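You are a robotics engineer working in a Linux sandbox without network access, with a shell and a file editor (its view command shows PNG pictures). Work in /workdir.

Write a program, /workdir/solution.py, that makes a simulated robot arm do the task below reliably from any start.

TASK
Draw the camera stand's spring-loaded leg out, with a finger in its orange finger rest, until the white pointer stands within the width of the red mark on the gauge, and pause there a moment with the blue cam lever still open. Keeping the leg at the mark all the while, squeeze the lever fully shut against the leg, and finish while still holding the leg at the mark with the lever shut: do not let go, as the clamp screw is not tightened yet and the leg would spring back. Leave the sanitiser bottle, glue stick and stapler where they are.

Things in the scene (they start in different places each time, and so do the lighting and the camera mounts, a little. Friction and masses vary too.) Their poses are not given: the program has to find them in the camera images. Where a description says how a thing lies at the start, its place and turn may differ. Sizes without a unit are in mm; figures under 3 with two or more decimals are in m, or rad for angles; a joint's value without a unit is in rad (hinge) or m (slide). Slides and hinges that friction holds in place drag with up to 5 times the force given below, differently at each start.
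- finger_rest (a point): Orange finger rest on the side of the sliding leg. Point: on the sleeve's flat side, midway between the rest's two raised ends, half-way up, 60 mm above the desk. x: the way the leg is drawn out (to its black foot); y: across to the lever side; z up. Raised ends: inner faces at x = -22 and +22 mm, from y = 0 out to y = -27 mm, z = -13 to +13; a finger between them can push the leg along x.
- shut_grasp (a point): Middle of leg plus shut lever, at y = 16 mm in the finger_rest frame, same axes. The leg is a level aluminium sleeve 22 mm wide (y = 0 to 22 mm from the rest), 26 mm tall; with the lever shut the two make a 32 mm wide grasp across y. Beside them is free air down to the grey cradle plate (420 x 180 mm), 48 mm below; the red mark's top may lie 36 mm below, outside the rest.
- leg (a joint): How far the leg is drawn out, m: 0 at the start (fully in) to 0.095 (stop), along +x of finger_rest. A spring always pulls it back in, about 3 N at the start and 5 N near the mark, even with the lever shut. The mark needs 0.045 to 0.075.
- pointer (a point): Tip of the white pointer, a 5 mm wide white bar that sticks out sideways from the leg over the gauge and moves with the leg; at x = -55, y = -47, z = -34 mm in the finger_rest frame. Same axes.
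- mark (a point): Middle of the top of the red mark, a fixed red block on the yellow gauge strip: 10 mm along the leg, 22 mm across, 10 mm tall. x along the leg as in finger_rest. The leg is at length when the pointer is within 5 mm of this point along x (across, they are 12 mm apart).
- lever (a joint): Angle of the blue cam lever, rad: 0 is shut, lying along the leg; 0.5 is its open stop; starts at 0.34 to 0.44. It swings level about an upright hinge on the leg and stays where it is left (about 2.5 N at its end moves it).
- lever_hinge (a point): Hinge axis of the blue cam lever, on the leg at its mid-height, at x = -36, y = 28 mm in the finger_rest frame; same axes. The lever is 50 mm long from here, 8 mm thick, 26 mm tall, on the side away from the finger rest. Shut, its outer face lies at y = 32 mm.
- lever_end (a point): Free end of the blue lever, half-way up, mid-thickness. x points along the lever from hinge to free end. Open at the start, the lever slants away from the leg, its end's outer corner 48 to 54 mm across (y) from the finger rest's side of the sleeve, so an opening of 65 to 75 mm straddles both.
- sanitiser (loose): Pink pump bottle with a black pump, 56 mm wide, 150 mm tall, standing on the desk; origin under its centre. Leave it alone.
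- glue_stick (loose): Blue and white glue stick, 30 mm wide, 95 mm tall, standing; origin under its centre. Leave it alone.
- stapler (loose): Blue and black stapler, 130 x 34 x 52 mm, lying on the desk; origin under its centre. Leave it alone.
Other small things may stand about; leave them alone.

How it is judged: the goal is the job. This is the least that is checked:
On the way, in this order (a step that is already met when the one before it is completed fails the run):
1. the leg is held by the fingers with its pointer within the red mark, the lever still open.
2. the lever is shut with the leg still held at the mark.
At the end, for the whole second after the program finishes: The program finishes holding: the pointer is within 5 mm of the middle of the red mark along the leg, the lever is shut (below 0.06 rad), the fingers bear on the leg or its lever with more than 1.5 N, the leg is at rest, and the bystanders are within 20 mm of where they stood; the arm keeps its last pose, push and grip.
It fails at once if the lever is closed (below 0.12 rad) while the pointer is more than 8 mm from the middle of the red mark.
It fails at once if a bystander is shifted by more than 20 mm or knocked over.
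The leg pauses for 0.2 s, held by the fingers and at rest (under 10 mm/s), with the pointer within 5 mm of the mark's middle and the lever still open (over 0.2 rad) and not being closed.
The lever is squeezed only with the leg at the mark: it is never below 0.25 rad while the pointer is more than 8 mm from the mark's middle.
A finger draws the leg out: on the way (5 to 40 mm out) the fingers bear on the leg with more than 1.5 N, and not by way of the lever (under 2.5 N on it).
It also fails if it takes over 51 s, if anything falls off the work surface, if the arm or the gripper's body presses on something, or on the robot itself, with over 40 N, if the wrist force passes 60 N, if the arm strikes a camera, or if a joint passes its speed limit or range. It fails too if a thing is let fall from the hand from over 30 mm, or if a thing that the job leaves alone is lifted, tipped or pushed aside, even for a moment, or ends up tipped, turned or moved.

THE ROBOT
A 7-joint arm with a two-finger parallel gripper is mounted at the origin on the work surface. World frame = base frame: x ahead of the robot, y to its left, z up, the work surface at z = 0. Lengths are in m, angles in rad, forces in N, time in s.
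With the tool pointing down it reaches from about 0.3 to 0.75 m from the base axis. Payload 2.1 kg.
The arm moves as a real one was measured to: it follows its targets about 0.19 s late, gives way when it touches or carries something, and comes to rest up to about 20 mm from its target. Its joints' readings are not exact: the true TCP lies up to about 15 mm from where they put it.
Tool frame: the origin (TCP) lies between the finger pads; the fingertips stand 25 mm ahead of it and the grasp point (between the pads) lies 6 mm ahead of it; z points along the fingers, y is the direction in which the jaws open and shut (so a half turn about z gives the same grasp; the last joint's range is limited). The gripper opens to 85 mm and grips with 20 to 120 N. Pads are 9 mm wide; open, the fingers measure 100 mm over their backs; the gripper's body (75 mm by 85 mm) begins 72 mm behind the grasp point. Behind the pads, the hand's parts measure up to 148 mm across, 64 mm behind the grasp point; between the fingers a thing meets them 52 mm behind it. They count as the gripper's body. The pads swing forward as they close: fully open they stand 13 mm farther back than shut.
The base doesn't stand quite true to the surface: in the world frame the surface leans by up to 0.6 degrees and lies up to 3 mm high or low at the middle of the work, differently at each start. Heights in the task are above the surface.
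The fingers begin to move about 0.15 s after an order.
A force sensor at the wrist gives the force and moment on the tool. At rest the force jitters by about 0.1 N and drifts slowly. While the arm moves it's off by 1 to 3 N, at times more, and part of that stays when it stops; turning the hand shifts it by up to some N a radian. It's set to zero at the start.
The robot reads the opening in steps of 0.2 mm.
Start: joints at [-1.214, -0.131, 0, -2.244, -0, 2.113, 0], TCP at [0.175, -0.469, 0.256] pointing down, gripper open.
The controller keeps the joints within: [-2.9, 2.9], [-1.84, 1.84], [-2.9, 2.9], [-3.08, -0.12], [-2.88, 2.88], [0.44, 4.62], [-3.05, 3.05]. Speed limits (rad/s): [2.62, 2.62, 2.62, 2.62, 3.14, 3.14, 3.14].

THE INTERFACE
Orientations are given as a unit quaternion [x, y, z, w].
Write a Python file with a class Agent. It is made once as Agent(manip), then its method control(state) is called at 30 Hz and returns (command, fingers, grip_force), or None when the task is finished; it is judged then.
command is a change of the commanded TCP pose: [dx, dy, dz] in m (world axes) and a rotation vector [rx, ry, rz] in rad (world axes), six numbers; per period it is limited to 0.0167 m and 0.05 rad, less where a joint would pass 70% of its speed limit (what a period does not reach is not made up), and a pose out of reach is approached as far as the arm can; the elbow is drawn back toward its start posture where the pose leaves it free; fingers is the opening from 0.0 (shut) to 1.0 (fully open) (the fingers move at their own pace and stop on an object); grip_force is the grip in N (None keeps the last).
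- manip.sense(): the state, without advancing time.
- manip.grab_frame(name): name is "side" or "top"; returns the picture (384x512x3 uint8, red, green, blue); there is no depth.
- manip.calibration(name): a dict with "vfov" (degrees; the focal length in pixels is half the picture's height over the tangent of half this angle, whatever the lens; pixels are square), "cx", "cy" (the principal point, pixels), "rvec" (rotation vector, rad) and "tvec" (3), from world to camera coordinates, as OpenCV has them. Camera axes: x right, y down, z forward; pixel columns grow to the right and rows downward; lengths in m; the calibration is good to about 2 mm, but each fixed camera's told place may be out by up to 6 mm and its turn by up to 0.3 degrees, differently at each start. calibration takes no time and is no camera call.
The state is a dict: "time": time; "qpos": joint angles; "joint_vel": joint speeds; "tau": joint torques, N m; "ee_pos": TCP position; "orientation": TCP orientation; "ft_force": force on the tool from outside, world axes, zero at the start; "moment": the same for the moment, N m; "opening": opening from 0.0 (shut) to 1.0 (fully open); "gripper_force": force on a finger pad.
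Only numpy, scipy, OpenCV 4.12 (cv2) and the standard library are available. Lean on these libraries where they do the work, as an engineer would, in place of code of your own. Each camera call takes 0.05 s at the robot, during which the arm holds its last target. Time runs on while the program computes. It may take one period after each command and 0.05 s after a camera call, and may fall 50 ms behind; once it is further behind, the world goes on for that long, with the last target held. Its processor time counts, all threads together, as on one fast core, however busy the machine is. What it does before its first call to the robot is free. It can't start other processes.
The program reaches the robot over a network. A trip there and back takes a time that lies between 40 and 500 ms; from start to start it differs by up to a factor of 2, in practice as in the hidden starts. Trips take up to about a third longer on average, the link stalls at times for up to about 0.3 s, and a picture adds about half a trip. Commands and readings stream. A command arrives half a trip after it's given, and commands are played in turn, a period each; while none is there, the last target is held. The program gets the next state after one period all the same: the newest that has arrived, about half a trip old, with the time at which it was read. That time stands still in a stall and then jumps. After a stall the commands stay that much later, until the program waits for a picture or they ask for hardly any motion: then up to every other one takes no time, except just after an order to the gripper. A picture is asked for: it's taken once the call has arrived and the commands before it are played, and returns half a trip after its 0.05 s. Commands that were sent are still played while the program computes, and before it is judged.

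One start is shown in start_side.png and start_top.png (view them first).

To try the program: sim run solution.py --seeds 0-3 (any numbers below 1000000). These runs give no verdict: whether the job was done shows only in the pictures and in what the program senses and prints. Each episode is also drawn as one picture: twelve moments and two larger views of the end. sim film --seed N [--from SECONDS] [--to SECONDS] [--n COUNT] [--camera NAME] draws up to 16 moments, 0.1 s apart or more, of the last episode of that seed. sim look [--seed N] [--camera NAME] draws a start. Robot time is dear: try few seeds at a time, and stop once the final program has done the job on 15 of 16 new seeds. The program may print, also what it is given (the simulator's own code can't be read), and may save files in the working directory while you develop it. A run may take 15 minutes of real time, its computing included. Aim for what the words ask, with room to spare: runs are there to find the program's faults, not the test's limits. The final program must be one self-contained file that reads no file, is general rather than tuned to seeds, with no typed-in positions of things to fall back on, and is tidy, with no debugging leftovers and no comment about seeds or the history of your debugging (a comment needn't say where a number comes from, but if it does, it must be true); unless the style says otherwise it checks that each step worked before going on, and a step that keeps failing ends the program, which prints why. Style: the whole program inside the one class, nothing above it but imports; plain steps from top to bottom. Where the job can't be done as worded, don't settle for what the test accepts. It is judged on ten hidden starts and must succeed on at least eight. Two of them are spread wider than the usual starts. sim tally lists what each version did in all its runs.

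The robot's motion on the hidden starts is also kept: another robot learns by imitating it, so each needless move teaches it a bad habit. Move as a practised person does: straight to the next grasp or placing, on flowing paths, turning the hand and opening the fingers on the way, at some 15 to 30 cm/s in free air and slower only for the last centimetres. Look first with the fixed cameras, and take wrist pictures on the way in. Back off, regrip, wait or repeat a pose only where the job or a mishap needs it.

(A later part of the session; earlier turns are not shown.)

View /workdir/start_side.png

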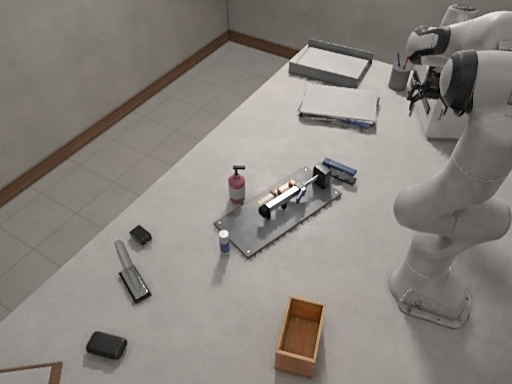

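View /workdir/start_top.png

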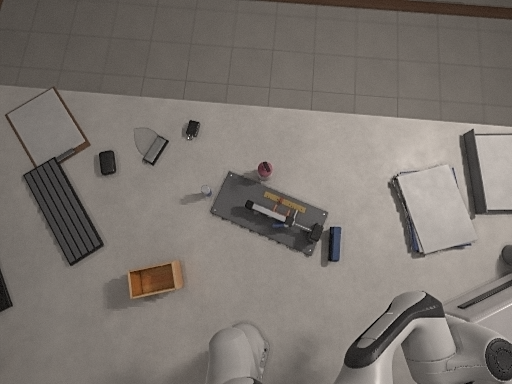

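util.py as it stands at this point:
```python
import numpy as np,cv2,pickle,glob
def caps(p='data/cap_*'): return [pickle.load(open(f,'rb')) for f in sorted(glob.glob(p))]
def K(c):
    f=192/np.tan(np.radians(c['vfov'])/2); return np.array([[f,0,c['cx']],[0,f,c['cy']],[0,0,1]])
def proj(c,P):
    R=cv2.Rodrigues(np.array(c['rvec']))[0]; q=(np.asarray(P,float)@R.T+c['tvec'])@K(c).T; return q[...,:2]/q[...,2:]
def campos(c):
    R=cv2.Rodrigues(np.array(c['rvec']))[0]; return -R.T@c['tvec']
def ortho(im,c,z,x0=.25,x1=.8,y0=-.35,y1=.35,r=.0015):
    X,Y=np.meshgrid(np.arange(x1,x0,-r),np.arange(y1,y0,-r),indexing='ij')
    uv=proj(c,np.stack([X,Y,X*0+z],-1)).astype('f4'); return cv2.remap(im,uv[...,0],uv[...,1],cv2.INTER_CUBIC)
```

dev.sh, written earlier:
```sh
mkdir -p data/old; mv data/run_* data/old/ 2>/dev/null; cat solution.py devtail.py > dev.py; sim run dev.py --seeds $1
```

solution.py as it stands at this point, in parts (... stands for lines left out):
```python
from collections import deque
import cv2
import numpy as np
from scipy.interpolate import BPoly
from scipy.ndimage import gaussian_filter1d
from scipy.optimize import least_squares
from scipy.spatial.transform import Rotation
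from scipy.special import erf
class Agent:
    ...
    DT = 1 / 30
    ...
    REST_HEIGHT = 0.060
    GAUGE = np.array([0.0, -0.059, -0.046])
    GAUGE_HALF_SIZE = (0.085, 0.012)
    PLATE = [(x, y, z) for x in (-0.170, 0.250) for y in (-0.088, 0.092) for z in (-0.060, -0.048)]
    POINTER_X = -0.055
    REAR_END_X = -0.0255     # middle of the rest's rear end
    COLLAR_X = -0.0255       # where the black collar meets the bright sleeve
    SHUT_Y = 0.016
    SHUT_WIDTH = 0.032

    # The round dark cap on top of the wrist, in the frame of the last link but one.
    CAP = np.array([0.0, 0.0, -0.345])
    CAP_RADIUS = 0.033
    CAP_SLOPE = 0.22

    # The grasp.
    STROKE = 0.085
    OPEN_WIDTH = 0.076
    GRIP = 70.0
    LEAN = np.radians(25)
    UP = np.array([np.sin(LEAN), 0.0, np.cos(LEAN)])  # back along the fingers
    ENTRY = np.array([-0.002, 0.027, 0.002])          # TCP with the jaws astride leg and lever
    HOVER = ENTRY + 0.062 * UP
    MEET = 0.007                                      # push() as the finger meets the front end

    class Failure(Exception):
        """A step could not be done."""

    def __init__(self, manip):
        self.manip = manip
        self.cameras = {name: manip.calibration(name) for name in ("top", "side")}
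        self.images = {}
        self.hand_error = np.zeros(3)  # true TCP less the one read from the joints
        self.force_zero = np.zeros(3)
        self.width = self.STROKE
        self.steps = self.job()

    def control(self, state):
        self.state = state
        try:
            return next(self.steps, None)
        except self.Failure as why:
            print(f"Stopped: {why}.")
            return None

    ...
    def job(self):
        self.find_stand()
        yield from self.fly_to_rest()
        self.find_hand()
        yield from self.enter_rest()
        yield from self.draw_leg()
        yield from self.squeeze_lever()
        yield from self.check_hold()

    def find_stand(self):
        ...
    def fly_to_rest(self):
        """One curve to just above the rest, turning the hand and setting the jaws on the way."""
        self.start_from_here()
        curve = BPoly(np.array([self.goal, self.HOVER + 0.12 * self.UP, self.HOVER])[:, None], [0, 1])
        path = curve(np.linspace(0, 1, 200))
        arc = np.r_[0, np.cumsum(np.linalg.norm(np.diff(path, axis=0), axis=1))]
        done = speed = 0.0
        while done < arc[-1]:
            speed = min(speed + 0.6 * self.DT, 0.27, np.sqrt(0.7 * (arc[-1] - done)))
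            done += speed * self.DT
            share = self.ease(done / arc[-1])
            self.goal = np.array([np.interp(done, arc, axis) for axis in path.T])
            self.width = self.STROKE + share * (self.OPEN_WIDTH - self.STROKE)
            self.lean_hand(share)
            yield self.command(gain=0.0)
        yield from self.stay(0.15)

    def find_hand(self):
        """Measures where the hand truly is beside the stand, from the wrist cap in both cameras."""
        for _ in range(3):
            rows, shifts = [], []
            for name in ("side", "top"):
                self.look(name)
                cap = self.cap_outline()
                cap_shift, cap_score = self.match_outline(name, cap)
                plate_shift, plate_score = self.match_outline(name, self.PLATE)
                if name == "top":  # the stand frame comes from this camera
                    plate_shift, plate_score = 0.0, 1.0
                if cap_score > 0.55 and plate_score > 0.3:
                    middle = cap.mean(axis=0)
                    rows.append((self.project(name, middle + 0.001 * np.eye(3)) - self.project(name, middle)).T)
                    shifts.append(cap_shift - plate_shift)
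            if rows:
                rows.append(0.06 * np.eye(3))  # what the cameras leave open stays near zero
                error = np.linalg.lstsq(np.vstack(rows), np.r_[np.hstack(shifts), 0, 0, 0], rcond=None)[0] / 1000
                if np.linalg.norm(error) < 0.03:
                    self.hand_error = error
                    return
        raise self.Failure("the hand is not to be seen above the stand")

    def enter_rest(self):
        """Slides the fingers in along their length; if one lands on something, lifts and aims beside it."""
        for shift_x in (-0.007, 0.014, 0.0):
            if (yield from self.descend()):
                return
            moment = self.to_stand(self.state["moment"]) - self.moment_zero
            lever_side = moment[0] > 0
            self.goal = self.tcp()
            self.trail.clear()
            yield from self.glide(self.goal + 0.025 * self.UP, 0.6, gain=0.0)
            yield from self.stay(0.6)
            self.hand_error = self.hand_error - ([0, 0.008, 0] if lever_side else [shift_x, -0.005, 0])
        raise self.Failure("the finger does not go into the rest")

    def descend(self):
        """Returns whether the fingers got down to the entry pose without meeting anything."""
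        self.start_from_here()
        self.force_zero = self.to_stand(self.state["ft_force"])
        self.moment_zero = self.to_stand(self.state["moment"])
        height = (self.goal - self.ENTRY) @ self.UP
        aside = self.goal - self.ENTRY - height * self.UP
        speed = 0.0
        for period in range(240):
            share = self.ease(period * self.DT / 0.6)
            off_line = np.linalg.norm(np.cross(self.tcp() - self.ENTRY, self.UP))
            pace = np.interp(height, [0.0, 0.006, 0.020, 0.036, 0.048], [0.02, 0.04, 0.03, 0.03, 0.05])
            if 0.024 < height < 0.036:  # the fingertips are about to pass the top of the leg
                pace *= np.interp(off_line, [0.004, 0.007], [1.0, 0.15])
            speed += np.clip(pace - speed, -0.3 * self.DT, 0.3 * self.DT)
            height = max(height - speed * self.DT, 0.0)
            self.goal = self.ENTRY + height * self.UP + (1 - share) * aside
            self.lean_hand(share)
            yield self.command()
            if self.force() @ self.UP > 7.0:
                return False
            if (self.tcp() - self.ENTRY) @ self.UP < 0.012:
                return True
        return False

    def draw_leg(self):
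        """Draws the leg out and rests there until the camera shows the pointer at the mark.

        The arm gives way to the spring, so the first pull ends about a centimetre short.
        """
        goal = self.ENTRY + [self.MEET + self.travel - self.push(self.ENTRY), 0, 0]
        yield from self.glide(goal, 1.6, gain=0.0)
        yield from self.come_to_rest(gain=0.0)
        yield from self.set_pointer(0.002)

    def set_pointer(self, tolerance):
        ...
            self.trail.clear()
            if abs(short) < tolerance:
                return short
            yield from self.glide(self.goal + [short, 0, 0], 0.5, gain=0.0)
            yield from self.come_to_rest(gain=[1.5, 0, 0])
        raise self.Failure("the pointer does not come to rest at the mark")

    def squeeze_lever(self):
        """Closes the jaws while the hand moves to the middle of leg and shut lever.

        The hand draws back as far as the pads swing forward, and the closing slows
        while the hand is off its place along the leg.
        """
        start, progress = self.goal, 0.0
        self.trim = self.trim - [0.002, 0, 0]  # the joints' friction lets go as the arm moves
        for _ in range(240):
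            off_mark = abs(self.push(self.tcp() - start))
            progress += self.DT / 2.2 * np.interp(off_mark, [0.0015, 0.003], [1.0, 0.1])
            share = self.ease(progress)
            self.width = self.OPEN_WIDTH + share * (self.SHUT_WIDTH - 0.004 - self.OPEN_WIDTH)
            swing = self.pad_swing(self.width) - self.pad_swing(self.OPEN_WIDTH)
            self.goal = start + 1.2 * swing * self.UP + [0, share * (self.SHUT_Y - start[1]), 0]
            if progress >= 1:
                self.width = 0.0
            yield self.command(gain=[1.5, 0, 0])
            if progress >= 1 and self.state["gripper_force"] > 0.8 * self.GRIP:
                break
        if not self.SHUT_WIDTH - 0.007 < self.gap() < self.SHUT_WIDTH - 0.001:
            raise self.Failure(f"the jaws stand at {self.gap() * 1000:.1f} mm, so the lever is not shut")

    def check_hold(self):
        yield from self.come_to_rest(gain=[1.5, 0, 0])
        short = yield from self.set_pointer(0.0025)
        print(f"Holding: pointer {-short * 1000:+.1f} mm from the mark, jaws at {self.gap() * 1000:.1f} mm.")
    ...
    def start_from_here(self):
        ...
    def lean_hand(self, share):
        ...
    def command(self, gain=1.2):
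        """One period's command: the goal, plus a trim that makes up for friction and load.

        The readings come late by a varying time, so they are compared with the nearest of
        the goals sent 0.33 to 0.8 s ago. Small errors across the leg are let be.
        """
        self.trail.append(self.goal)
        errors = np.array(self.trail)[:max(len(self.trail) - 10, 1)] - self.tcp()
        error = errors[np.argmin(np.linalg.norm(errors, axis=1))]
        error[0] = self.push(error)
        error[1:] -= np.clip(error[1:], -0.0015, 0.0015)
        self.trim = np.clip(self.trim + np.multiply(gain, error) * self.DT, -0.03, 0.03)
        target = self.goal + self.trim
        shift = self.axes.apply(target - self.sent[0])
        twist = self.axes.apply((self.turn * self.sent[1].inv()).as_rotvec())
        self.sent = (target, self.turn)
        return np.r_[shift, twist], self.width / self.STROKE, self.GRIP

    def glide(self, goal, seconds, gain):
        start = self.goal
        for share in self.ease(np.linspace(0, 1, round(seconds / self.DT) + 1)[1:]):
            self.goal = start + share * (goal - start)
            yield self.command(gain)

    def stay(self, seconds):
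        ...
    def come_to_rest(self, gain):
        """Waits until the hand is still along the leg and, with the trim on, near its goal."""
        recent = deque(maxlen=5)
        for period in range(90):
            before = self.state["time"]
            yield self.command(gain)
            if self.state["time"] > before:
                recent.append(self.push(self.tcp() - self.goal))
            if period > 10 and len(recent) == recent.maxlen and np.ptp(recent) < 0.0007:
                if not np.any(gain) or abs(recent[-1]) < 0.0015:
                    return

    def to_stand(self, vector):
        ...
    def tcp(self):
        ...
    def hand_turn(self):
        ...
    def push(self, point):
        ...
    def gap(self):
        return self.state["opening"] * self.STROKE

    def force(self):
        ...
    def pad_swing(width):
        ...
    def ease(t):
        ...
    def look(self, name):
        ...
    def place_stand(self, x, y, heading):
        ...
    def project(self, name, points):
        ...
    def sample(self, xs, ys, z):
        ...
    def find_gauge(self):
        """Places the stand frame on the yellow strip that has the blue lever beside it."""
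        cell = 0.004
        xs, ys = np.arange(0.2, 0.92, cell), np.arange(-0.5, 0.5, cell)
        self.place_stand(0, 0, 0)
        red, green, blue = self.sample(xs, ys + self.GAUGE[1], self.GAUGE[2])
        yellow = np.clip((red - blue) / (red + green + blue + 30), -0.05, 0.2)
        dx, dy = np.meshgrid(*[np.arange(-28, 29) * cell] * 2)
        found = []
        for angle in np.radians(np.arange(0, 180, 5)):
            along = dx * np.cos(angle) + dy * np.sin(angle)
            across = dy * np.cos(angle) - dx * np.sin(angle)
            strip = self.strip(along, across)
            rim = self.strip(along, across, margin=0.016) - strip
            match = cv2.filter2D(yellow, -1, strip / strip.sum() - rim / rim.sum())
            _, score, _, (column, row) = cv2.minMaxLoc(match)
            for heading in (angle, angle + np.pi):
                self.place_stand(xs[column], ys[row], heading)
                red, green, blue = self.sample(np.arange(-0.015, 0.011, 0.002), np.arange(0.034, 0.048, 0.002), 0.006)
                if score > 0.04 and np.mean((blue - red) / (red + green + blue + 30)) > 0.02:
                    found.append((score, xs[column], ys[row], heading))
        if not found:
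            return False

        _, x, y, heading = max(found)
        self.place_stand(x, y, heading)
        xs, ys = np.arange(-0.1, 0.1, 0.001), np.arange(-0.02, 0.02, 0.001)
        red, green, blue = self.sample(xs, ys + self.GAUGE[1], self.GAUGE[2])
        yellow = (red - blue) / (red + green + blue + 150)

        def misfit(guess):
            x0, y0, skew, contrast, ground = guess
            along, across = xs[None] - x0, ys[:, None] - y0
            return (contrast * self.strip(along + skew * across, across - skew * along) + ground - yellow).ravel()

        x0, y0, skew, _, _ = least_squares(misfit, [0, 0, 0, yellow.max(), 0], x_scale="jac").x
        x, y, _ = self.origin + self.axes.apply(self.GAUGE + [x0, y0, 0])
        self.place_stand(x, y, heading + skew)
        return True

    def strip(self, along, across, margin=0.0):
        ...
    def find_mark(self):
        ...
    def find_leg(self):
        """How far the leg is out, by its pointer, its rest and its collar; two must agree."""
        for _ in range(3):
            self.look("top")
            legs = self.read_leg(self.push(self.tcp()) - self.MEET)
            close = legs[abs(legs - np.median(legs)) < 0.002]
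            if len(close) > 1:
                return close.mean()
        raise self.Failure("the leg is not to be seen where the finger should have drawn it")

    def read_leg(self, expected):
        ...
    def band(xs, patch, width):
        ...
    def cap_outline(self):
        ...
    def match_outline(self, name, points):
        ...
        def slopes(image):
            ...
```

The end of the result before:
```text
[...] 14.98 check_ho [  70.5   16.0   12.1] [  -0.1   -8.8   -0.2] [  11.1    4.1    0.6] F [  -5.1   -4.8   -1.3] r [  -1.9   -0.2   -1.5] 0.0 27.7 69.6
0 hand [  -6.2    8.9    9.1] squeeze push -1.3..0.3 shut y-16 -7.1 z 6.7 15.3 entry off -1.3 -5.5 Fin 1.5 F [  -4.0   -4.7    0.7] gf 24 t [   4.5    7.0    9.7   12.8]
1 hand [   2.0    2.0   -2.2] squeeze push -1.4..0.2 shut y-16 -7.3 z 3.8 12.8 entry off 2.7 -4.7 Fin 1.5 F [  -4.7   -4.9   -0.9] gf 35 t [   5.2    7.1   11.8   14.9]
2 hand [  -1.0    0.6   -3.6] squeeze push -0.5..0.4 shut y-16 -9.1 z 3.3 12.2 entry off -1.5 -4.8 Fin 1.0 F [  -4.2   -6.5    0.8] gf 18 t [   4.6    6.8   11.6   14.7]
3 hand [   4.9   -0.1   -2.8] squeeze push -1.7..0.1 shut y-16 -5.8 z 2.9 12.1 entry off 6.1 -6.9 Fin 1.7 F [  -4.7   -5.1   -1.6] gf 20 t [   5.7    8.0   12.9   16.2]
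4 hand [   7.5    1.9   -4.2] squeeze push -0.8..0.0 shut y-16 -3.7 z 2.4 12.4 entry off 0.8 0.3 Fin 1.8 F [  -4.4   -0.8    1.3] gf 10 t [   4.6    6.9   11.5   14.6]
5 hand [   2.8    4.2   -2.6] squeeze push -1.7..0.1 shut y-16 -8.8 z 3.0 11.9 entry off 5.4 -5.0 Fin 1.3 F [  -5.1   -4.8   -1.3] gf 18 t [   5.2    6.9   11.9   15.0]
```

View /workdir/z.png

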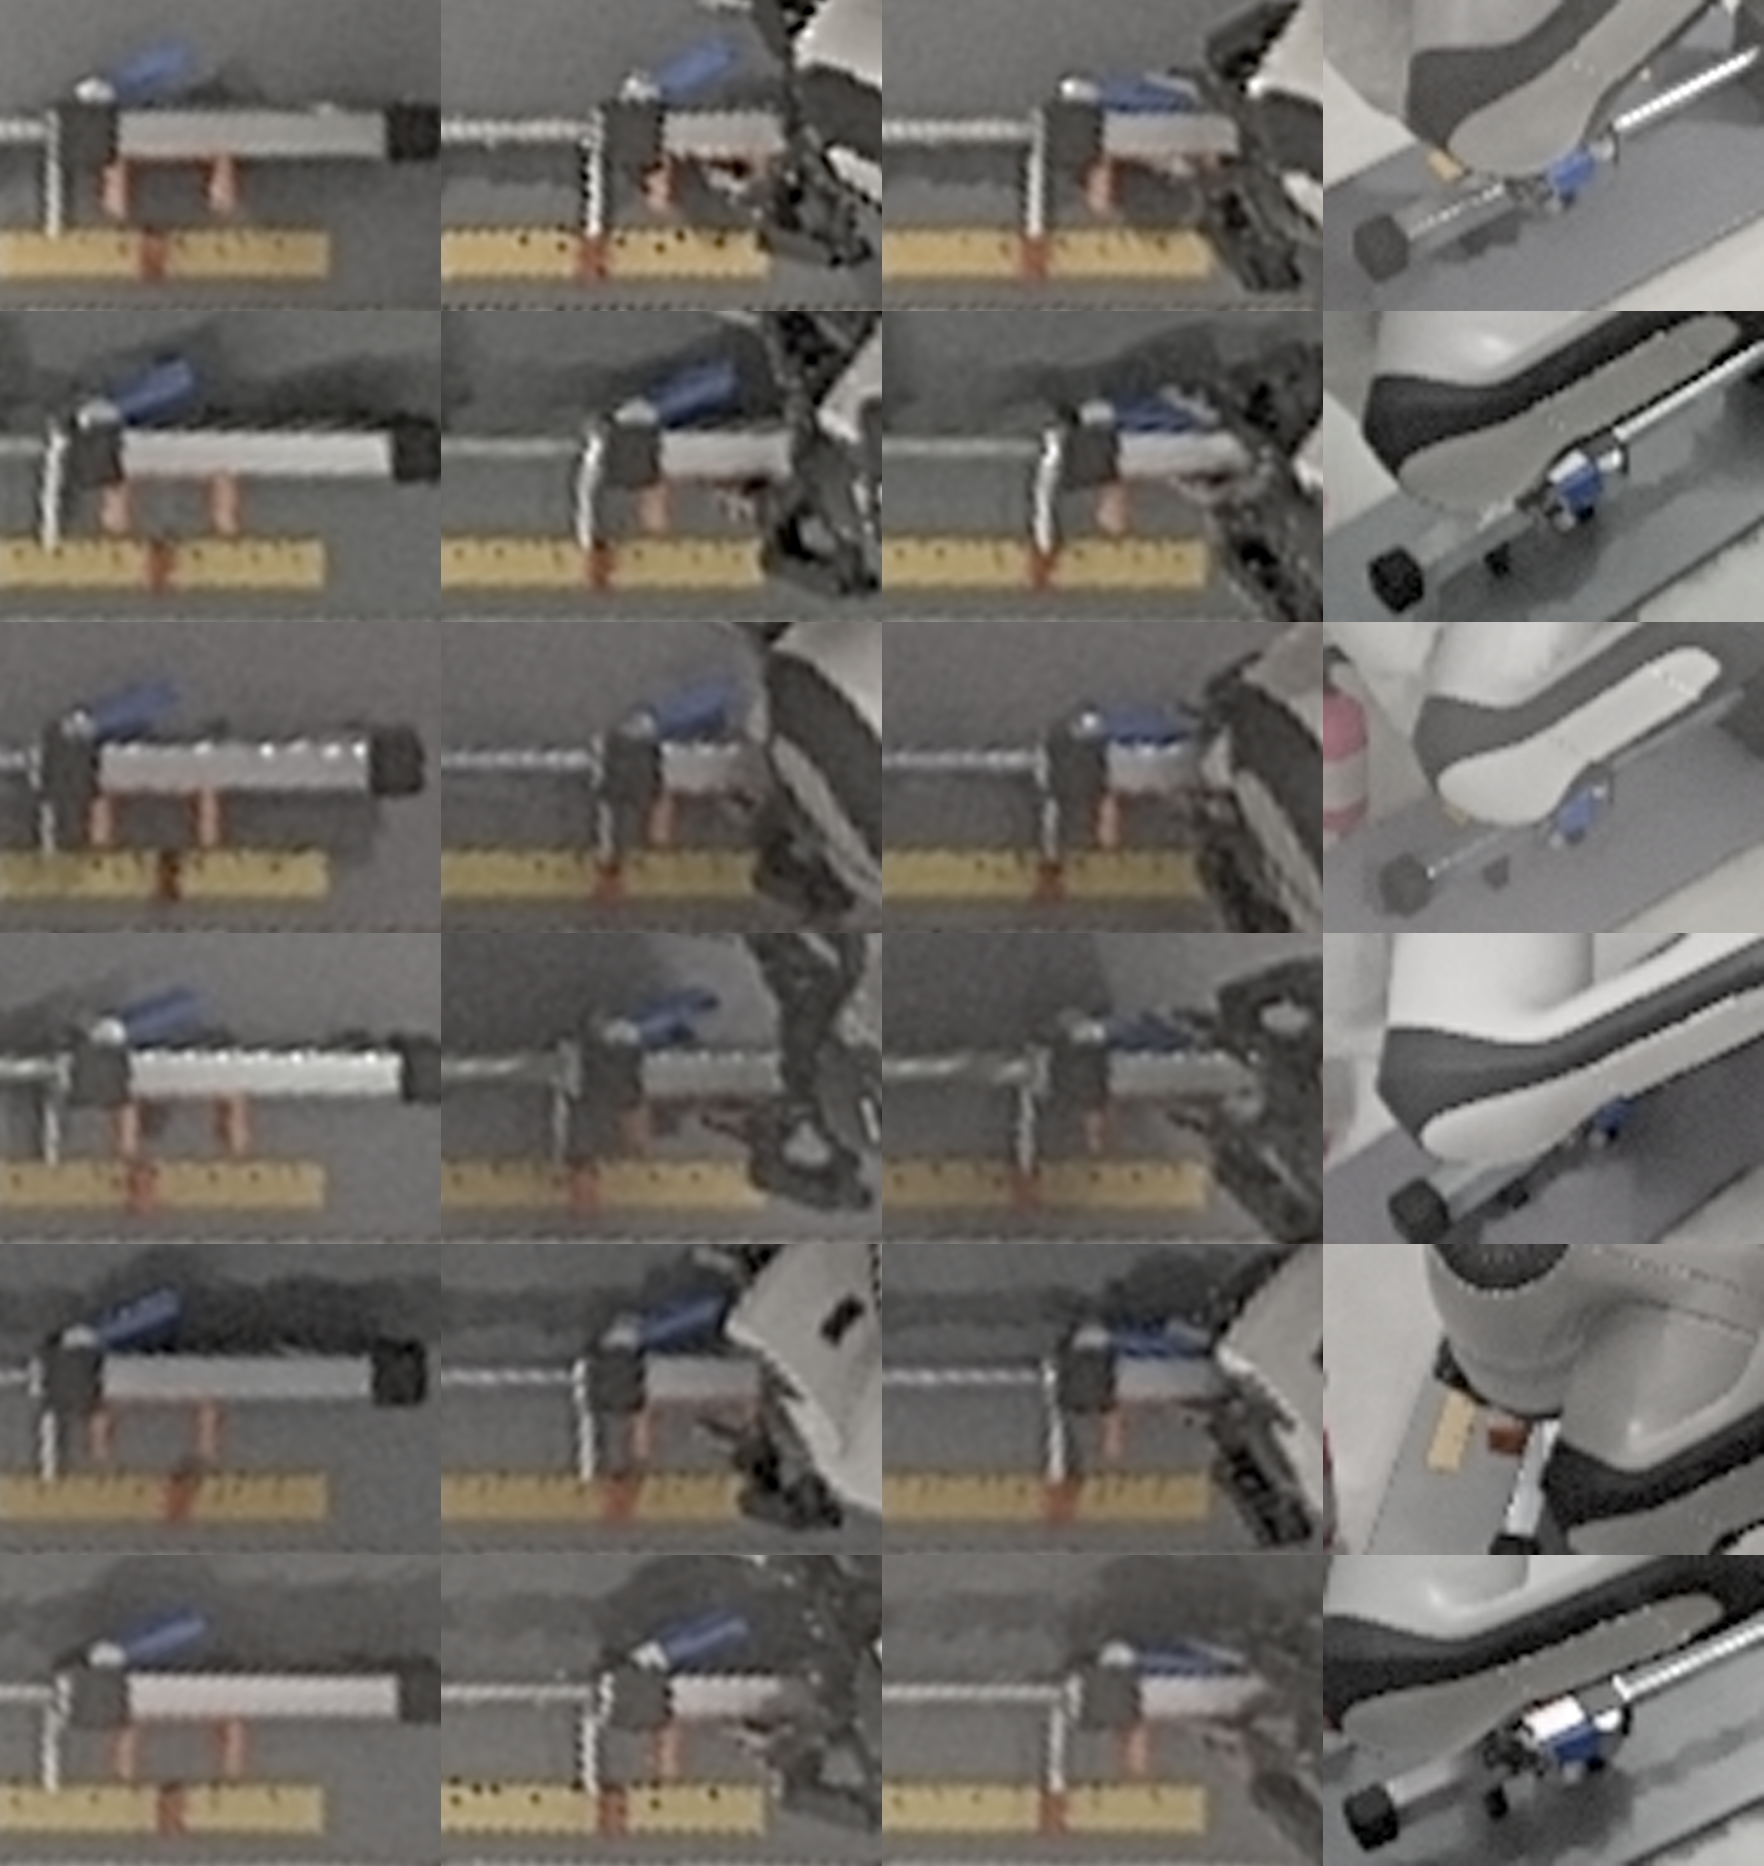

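```bash
cd /workdir; python3 - <<'E'
s=open('solution.py').read()
def rep(a,b):
    global s
    assert s.count(a)==1,a
    s=s.replace(a,b)
rep("    CAP_SLOPE = 0.22\n","    CAP_SLOPE = 0.22\n    CAP_BIAS = np.array([0.0035, 0.0065, 0.0])  # the leaning fingers' usual offset from where the cap puts them\n")
rep("self.hand_error = error\n","self.hand_error = error + self.CAP_BIAS\n")
rep("OPEN_WIDTH = 0.076\n    GRIP = 70.0\n","OPEN_WIDTH = 0.078\n    GRIP, FIRM_GRIP = 70.0, 110.0\n    JAW_GIVE = 6.8e-5                                 # m per N by which the opening reads small\n")
rep("ENTRY = np.array([-0.002, 0.027, 0.002])","ENTRY = np.array([-0.004, 0.028, 0.002])")
rep("        self.width = self.STROKE\n","        self.width, self.grip = self.STROKE, self.GRIP\n        self.state, self.fresh = None, True\n")
rep("    def control(self, state):\n","    def control(self, state):\n        self.fresh = self.state is None or state[\"time\"] > self.state[\"time\"]\n")
rep("self.width / self.STROKE, self.GRIP","self.width / self.STROKE, self.grip")
rep("        self.trim = np.clip(self.trim + np.multiply","        if self.fresh:\n            self.trim = np.clip(self.trim + np.multiply")
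rep('''            before = self.state["time"]
            yield self.command(gain)
            if self.state["time"] > before:
''','''            yield self.command(gain)
            if self.fresh:
''')
rep('''so the first pull ends about a centimetre short.''','''so the first pull ends up to a centimetre or so short.''')
rep("self.MEET + self.travel - self.push(self.ENTRY)","self.MEET + self.travel + 0.003 - self.push(self.ENTRY)")
rep('''            if progress >= 1 and self.state["gripper_force"] > 0.8 * self.GRIP:
                break
        if not self.SHUT_WIDTH - 0.007 < self.gap() < self.SHUT_WIDTH - 0.001:
            raise self.Failure(f"the jaws stand at {self.gap() * 1000:.1f} mm, so the lever is not shut")

    def check_hold(self):
        yield from self.come_to_rest(gain=[1.5, 0, 0])
        short = yield from self.set_pointer(0.0025)
''','''            if self.state["gripper_force"] > 0.85 * self.GRIP:
                if self.gap() < self.SHUT_WIDTH + 0.002:
                    return
                self.grip = self.FIRM_GRIP
        raise self.Failure(f"the lever does not shut: the jaws stand at {self.gap() * 1000:.1f} mm")

    def check_hold(self):
        """Makes sure of the pointer and the lever once more before finishing with the grip kept."""
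        self.width = 0.0
        yield from self.come_to_rest(gain=[1.5, 0, 0])
        short = yield from self.set_pointer(0.0025)
        if not -0.004 < self.gap() - self.SHUT_WIDTH < 0.002:
            raise self.Failure(f"the jaws stand at {self.gap() * 1000:.1f} mm, not on leg and shut lever")
''')
rep('''        return self.state["opening"] * self.STROKE
''','''        return self.state["opening"] * self.STROKE + self.JAW_GIVE * self.state["gripper_force"]
''')
rep('''by its pointer, its rest and its collar; two must agree."""
        for _ in range(3):
            self.look("top")
            legs = self.read_leg(self.push(self.tcp()) - self.MEET)
''','''by its pointer, its rest and its collar.

        Two of them must agree; where the wrist hides the others, the pointer must agree with the arm.
        """
        for _ in range(3):
            self.look("top")
            expected = self.push(self.tcp()) - self.MEET
            legs = self.read_leg(expected)
''')
rep('''                return close.mean()
''','''                return close.mean()
            if abs(legs[0] - expected) < 0.006:
                return legs[0]
''')
open('solution.py','w').write(s)
E
cat > inj.py <<'E'

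_B=Agent
class Agent(_B):
    def find_hand(s):
        super().find_hand()
        x=s.origin[0]
        e=[0,-.017,0] if x>.64 else [0,.024,0] if x>.6 else [-.021,0,0]
        if x>.6 and x<.64: e=[.006,.024,0]
        print('inject',e); s.hand_error=s.hand_error+e; s.e=np.array(e)
    def descend(s):
        r=yield from super().descend()
        print('descend',r,'tcp',((s.tcp()-s.e)*1e3).round(1),'F',s.force().round(1),'M',(s.to_stand(s.state['moment'])-s.moment_zero).round(2))
        return r
E
rm -f data/run_*; cat solution.py devtail.py inj.py > dev.py; sim run dev.py --seeds 12-14 | grep -v drawn;  python3 show.py
```

```text
seed 12: ran (25.55 s, 0.2 s of it while the program computed)
  peaks (forces smoothed over 0.04 s; joint_speed as a share of its limit): {'wrist_N': 17.36, 'joint_speed': 0.44}
  printed:
    inject [0.006, 0.024, 0]
    descend False tcp [ 5.   7.5 32.8] F [1.2 1.3 7.4] M [ 0.76  0.52 -0.25]
    descend False tcp [ 5.7  1.  32.5] F [1.5 0.6 7.3] M [ 0.57  0.38 -0.19]
    descend True tcp [-6.3  5.4 13.4] F [ 0.3 -0.   1.1] M [-0.04  0.    0.  ]
    t 17.4 short [15.9 15.7 14.7] leg-expected -1.8
    t 19.3 short [-1.2 -1.6 -2.2] leg-expected -2.0
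    t 23.0 short [-1.8 -2.  -3. ] leg-expected -2.8
    Holding: pointer +2.3 mm from the mark, jaws at 32.3 mm.
    hand [11.5 16.5 -2.2] F [-4.4  1.7  1.4]
seed 13: ran (20.69 s, 0.17 s of it while the program computed)
  peaks (forces smoothed over 0.04 s; joint_speed as a share of its limit): {'wrist_N': 12.34, 'joint_speed': 0.44}
  printed:
    inject [0, -0.017, 0]
    descend True tcp [-1.6 41.  13.8] F [ 0.2 -1.4  1.5] M [-0.5  -0.02  0.24]
    t 12.2 short [5.6 6.2 5. ] leg-expected 9.2
    t 14.1 short [ 0.   0.4 -0.8] leg-expected 8.6
    t 17.9 short [-0.1  1.3 -0.9] leg-expected 8.8
    Holding: pointer -0.1 mm from the mark, jaws at 32.9 mm.
    hand [  8.1 -10.3  -2.7] F [ -4.3 -11.2  -0.9]
seed 14: stopped at 12.90 s: the force at the wrist passed 60 N (12.9 s, 0.12 s of it while the program computed)
  peaks (forces smoothed over 0.04 s; joint_speed as a share of its limit): {'wrist_N': 60.19, 'joint_speed': 0.66}
  printed:
    inject [-0.021, 0, 0]
    descend False tcp [27.3 27.6 26.4] F [5.  4.8 9.3] M [ 0.66 -0.23 -0.22]
    descend False tcp [29.7 29.4 26.8] F [ 4.1  4.4 13.3] M [ 0.63  0.52 -0.37]
    descend False tcp [28.  34.2 27.8] F [2.7 1.4 7.3] M [ 0.11  0.01 -0.08]
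3 run
0 [ 646.7  189.1   60.0] 77 {'travel': 46.2}
1 [ 628.7   73.8   60.0] 73 {'travel': 55.0}
0 hand [   8.1  -10.3   -2.7] squeeze push -1.1..0.1 shut y-16 -15.1 z 7.6 17.7 entry off -1.3 -4.3 Fin 2.9 F [  -3.9  -11.5   -1.0] gf 21 t [   5.7    8.9   14.1   17.3]
1 hand [  11.5   16.5   -2.2] squeeze push -0.1..1.3 shut y-16 6.7 z 10.0 18.4 entry off 0.0 -2.4 Fin 17.2 F [  -4.6    1.5    1.6] gf 26 t [   5.2   14.4   19.3   22.3]
```

```bash
cd /workdir; python3 - <<'E'
s=open('solution.py').read()
def rep(a,b):
    global s
    assert s.count(a)==1,a
    s=s.replace(a,b)
a=s.index("        for shift_x in");b=s.index('        raise self.Failure("the finger does not go')
s=s[:a]+'''        seen_error = self.hand_error
        for aim in ([0, 0, 0], [-0.008, -0.007, 0], [0.007, 0.008, 0]):
            self.hand_error = seen_error - aim
            if (yield from self.descend()):
                return
            self.goal = self.tcp()
            yield from self.glide(self.goal + 0.025 * self.UP, 0.6, gain=0.0)
            yield from self.stay(0.7)
'''+s[b:]
rep('''        self.moment_zero = self.to_stand(self.state["moment"])\n''','')
rep('''            pace = np.interp(height, [0.0, 0.006, 0.020, 0.036, 0.048], [0.02, 0.04, 0.03, 0.03, 0.05])
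            if 0.024 < height < 0.036:  # the fingertips are about to pass the top of the leg
                pace *= np.interp(off_line, [0.004, 0.007], [1.0, 0.15])
''','''            # Slowest where the fingertips pass the top of the leg, and slower still if off the line there.
            pace = np.interp(height, [0.0, 0.010, 0.021, 0.034, 0.046], [0.025, 0.04, 0.018, 0.018, 0.055])
            if 0.026 < height < 0.036:
                pace *= np.interp(off_line, [0.005, 0.008], [1.0, 0.25])
''')
rep("self.UP > 7.0","self.UP > 6.0")
rep("        yield from self.set_pointer(0.002)\n","        return (yield from self.set_pointer(0.002))\n")
rep('''        yield from self.draw_leg()
        yield from self.squeeze_lever()
''','''        short = yield from self.draw_leg()
        yield from self.squeeze_lever(short)
''')
rep("def squeeze_lever(self):","def squeeze_lever(self, short):")
rep("off_mark = abs(self.push(self.tcp() - start))","off_mark = abs(self.push(self.tcp() - start) - short)")
rep("[0.0015, 0.003], [1.0, 0.1]","[0.002, 0.0035], [1.0, 0.1]")
rep("[0, share * (self.SHUT_Y - start[1]), 0]","share * np.array([short, self.SHUT_Y - start[1], 0])")
open('solution.py','w').write(s)
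s=open('inj.py').read().replace(",'M',(s.to_stand(s.state['moment'])-s.moment_zero).round(2)","").replace("[-.021,0,0]","[-.018,0,0]").replace("[.006,.024,0]","[.004,.019,0]")
open('inj.py','w').write(s)
E
rm -f data/run_*; cat solution.py devtail.py inj.py > dev.py; sim run dev.py --seeds 14 | grep -v drawn;  python3 show.py; bash dev.sh 20-25 | grep -v drawn; python3 show.py
```

View /workdir/z.png

```text
seed 14: ran (16.59 s, 0.23 s of it while the program computed)
  peaks (forces smoothed over 0.04 s; joint_speed as a share of its limit): {'wrist_N': 10.72, 'joint_speed': 0.66}
  printed:
    inject [-0.018, 0, 0]
    descend True tcp [16.9 26.6 13.8] F [-0.5  0.6  2.9]
    t 10.1 short [-0.4  0.8 -1.8] leg-expected 13.6
    t 14.1 short [ 0.5  1.3 -0.7] leg-expected 13.0
    Holding: pointer -0.4 mm from the mark, jaws at 31.8 mm.
    hand [-7.   8.4 -4.2] F [-4.9  4.4  6.7]
1 run
0 [ 516.3   18.7   60.0] 110 {'travel': 63.8}
0 hand [  -7.0    8.4   -4.2] squeeze push -2.9..0.1 shut y-16 2.4 z 3.3 12.6 entry off -1.9 0.2 Fin 3.2 F [  -4.9    4.8    6.7] gf 14 t [   4.7    7.3   10.1   13.5]
seed 20: ran (17.69 s, 0.23 s of it while the program computed)
  peaks (forces smoothed over 0.04 s; joint_speed as a share of its limit): {'wrist_N': 7.57, 'joint_speed': 0.43}
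  printed:
    t 11.3 short [ 1.2  0.6 -0.2] leg-expected 3.6
    t 15.1 short [ 1.1  0.1 -0.5] leg-expected 3.2
    Holding: pointer -0.2 mm from the mark, jaws at 32.7 mm.
    hand [ 0.8 11.   4.3] F [-3.9  0.4  0.3]
seed 21: ran (17.72 s, 0.11 s of it while the program computed)
  peaks (forces smoothed over 0.04 s; joint_speed as a share of its limit): {'wrist_N': 6.69, 'joint_speed': 0.48}
  printed:
    t 9.8 short [9.1 8.5 8.7] leg-expected 3.4
    t 11.7 short [1.3 0.5 0.9] leg-expected 2.6
    t 15.3 short [-0.2 -1.2 -1. ] leg-expected 3.6
    Holding: pointer +0.8 mm from the mark, jaws at 32.7 mm.
    hand [9.6 6.9 1.5] F [-4.3 -2.5 -0.8]
seed 22: ran (17.13 s, 0.12 s of it while the program computed)
  peaks (forces smoothed over 0.04 s; joint_speed as a share of its limit): {'wrist_N': 9.05, 'joint_speed': 0.43}
  printed:
    t 10.0 short [4.6 4.6 4.6] leg-expected 3.4
    t 11.3 short [-0.   0.2  0.2] leg-expected 3.2
    t 14.9 short [1.2 1.2 1.2] leg-expected 2.0
    Holding: pointer -1.2 mm from the mark, jaws at 32.6 mm.
    hand [2.3 9.8 2.6] F [-5.3  4.2  0.5]
seed 23: ran (16.8 s, 0.26 s of it while the program computed)
  peaks (forces smoothed over 0.04 s; joint_speed as a share of its limit): {'wrist_N': 6.26, 'joint_speed': 0.5}
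  printed:
    t 9.4 short [9.8 9.6 9.6] leg-expected 1.0
    t 11.0 short [1.4 0.8 1. ] leg-expected 0.4
    t 14.7 short [-0.4 -1.2 -1.2] leg-expected 1.2
    Holding: pointer +1.0 mm from the mark, jaws at 32.7 mm.
    hand [-0.5  6.5  1.2] F [-4.8 -2.2 -1.4]
seed 24: ran (18.82 s, 0.07 s of it while the program computed)
  peaks (forces smoothed over 0.04 s; joint_speed as a share of its limit): {'wrist_N': 6.88, 'joint_speed': 0.41}
  printed:
    t 10.9 short [2.  3.2 2.2] leg-expected 5.0
    t 12.5 short [1.2 1.4 1.6] leg-expected 3.8
    t 16.3 short [-1.   0.2 -0. ] leg-expected 3.6
    Holding: pointer +0.3 mm from the mark, jaws at 32.5 mm.
    hand [11.6 13.8 -2. ] F [-4.4  0.1  0.7]
seed 25: ran (17.14 s, 0.17 s of it while the program computed)
  peaks (forces smoothed over 0.04 s; joint_speed as a share of its limit): {'wrist_N': 6.94, 'joint_speed': 0.47}
  printed:
    t 10.7 short [-1.4 -1.2 -1.6] leg-expected 3.2
    t 14.6 short [ 1.1  0.9 -0.3] leg-expected 2.2
    Holding: pointer -0.6 mm from the mark, jaws at 32.7 mm.
    hand [ 4.  13.9  0.9] F [-3.2 -0.8 -0.9]
6 run
0 [ 599.5  -19.1   60.0] 92 {'travel': 57.4}
1 [ 509.8   33.7   60.0] 69 {'travel': 64.0}
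2 [ 522.1   -3.9   60.0] 68 {'travel': 64.6}
3 [ 598.8 -136.5   60.0] 98 {'travel': 59.8}
4 [ 534.0 -138.9   60.0] 83 {'travel': 44.6}
5 [ 647.8  -24.7   60.0] 90 {'travel': 61.0}
0 hand [   0.8   11.0    4.3] squeeze push -1.6..0.9 shut y-16 2.4 z 2.1 12.2 entry off 0.9 -0.3 Fin 1.6 F [  -4.3    0.5    0.6] gf 14 t [   5.1    8.1   11.3   14.4]
1 hand [  -0.5    6.5    1.2] squeeze push -1.1..1.5 shut y-16 -0.3 z 3.0 12.7 entry off 2.6 -3.6 Fin 1.7 F [  -4.7   -2.4   -1.4] gf 23 t [   4.3    6.5   11.0   14.1]
2 hand [   9.6    6.9    1.5] squeeze push -0.7..0.9 shut y-16 0.6 z 3.7 13.4 entry off 3.1 -4.5 Fin 2.5 F [  -4.4   -2.6   -0.6] gf 12 t [   4.5    7.0   11.7   14.8]
3 hand [   2.3    9.8    2.6] squeeze push -1.6..1.2 shut y-16 0.9 z 2.1 12.2 entry off -1.2 1.9 Fin 1.2 F [  -5.1    3.8   -0.1] gf 23 t [   4.1    7.0   11.3   14.4]
4 hand [   4.0   13.9    0.9] squeeze push -1.5..0.0 shut y-16 -0.3 z 2.4 12.3 entry off -0.6 0.3 Fin 1.9 F [  -3.4   -0.9   -0.7] gf 17 t [   4.4    7.2   10.7   13.8]
5 hand [  11.6   13.8   -2.0] squeeze push -0.1..1.7 shut y-16 0.6 z 4.9 14.5 entry off 1.6 1.0 Fin 1.5 F [  -4.4    0.3    1.0] gf 21 t [   4.9    7.8   12.5   15.6]
```

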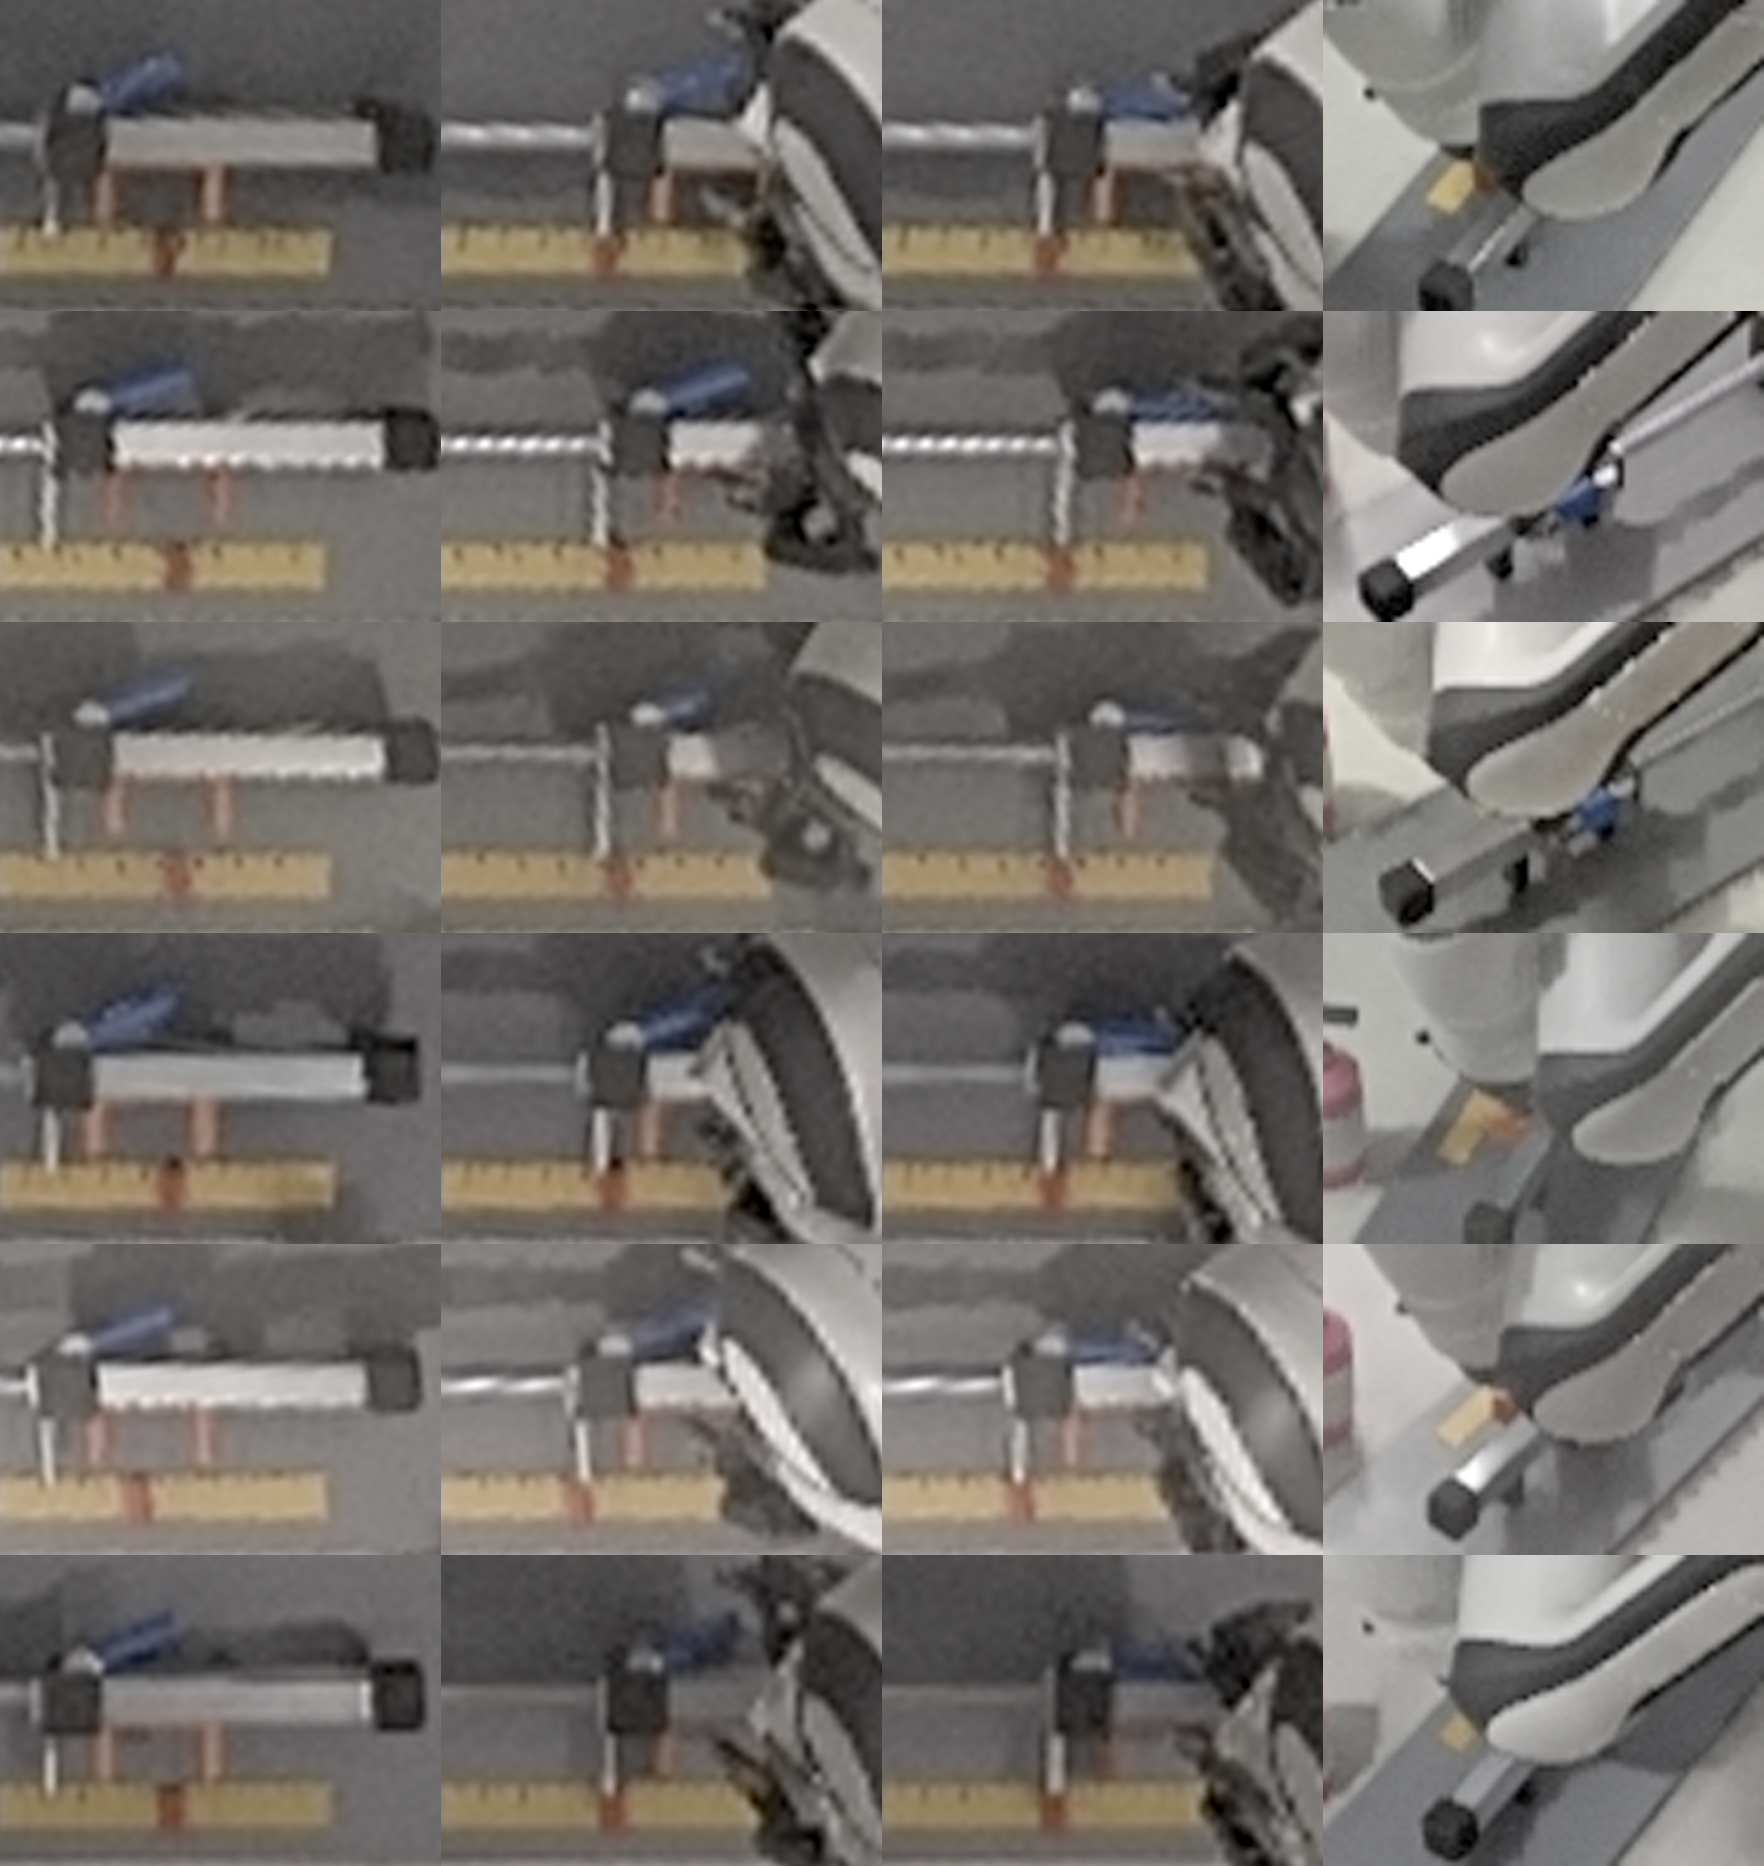

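```bash
cd /workdir; sed -i 's/CAP_BIAS = np.array(\[0.0035, 0.0065, 0.0\])/CAP_BIAS = np.array([0.0055, 0.0063, 0.0])/' solution.py
cat > a10.py <<'E'
from util import *
src=open('solution.py').read().replace("                if score > 0.04 and","                self.all.append((score,np.mean((blue - red) / (red + green + blue + 30)),xs[column],ys[row],heading))\n                if score > 0.04 and")
exec(src)
seen=set()
for d in caps()+caps('data/hov*')+caps('data/run*')+caps('data/old/run*'):
    im=d['pics'][0]['top'] if 'pics' in d else d['top']
    key=d['cal']['top']['tvec'][0]
    if key in seen: continue
    seen.add(key)
    a=Agent.__new__(Agent);a.cameras=d['cal'];a.images={'top':im.astype('f4')};a.all=[];a.find_gauge();A=np.array(a.all)
    h=a.axes.as_rotvec()[2];g=a.origin+a.axes.apply(a.GAUGE)
    near=(np.hypot(A[:,2]-g[0],A[:,3]-g[1])<.05);ok=near&(np.cos(A[:,4]-h)>.99)
    b=A[ok][A[ok,0].argmax()];other=A[~near];flip=A[near&(np.cos(A[:,4]-h)<0)]
    print('true %.3f %.3f | elsewhere score %.3f blue %.3f | flipped blue %.3f'%(b[0],b[1],other[:,0].max(),other[:,1].max(),flip[:,1].max()))
E
python3 a10.py; sed -i 's/\[-.018,0,0\]/[-.024,0,0]/' inj.py; mv data/run_* data/old; cat solution.py devtail.py inj.py > dev.py; sim run dev.py --seeds 14 | grep -v drawn;  python3 show.py
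```

```text
true 0.089 0.081 | elsewhere score 0.029 blue -0.016 | flipped blue -0.017
seed 14: ran (20.44 s, 0.12 s of it while the program computed)
  peaks (forces smoothed over 0.04 s; joint_speed as a share of its limit): {'wrist_N': 27.92, 'joint_speed': 0.66}
  printed:
    inject [-0.024, 0, 0]
    descend False tcp [29.7 27.8 26.7] F [3.2 2.8 5.9]
    descend True tcp [24.7 31.9 11.8] F [-0.7 -0.   1. ]
    t 12.9 short [-15.2  11.6  -9.8] leg-expected 8.2
    t 13.4 short [-15.   11.4 -12.6] leg-expected 11.0
    t 13.9 short [-14.9  11.7 -13.9] leg-expected 12.4
    t 17.0 short [ 2.2 13.2 24.6] leg-expected -0.4
    t 17.5 short [25.2 13.  22.8] leg-expected -10.0
    t 18.0 short [ 3.  13.   8.4] leg-expected 4.4
    hand [-3.  15.2 -4.2] F [-0.3 -0.2  0.7]
1 run
0 [ 516.3   18.7   60.0] 110 {'travel': 63.8}
Traceback (most recent call last):
  File "/workdir/a10.py", line 14, in <module>
    print('true %.3f %.3f | elsewhere score %.3f blue %.3f | flipped blue %.3f'%(b[0],b[1],other[:,0].max(),other[:,1].max(),flip[:,1].max()))
                                                                                           ~~~~~~~~~~~~~~^^
ValueError: zero-size array to reduction operation maximum which has no identity
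```

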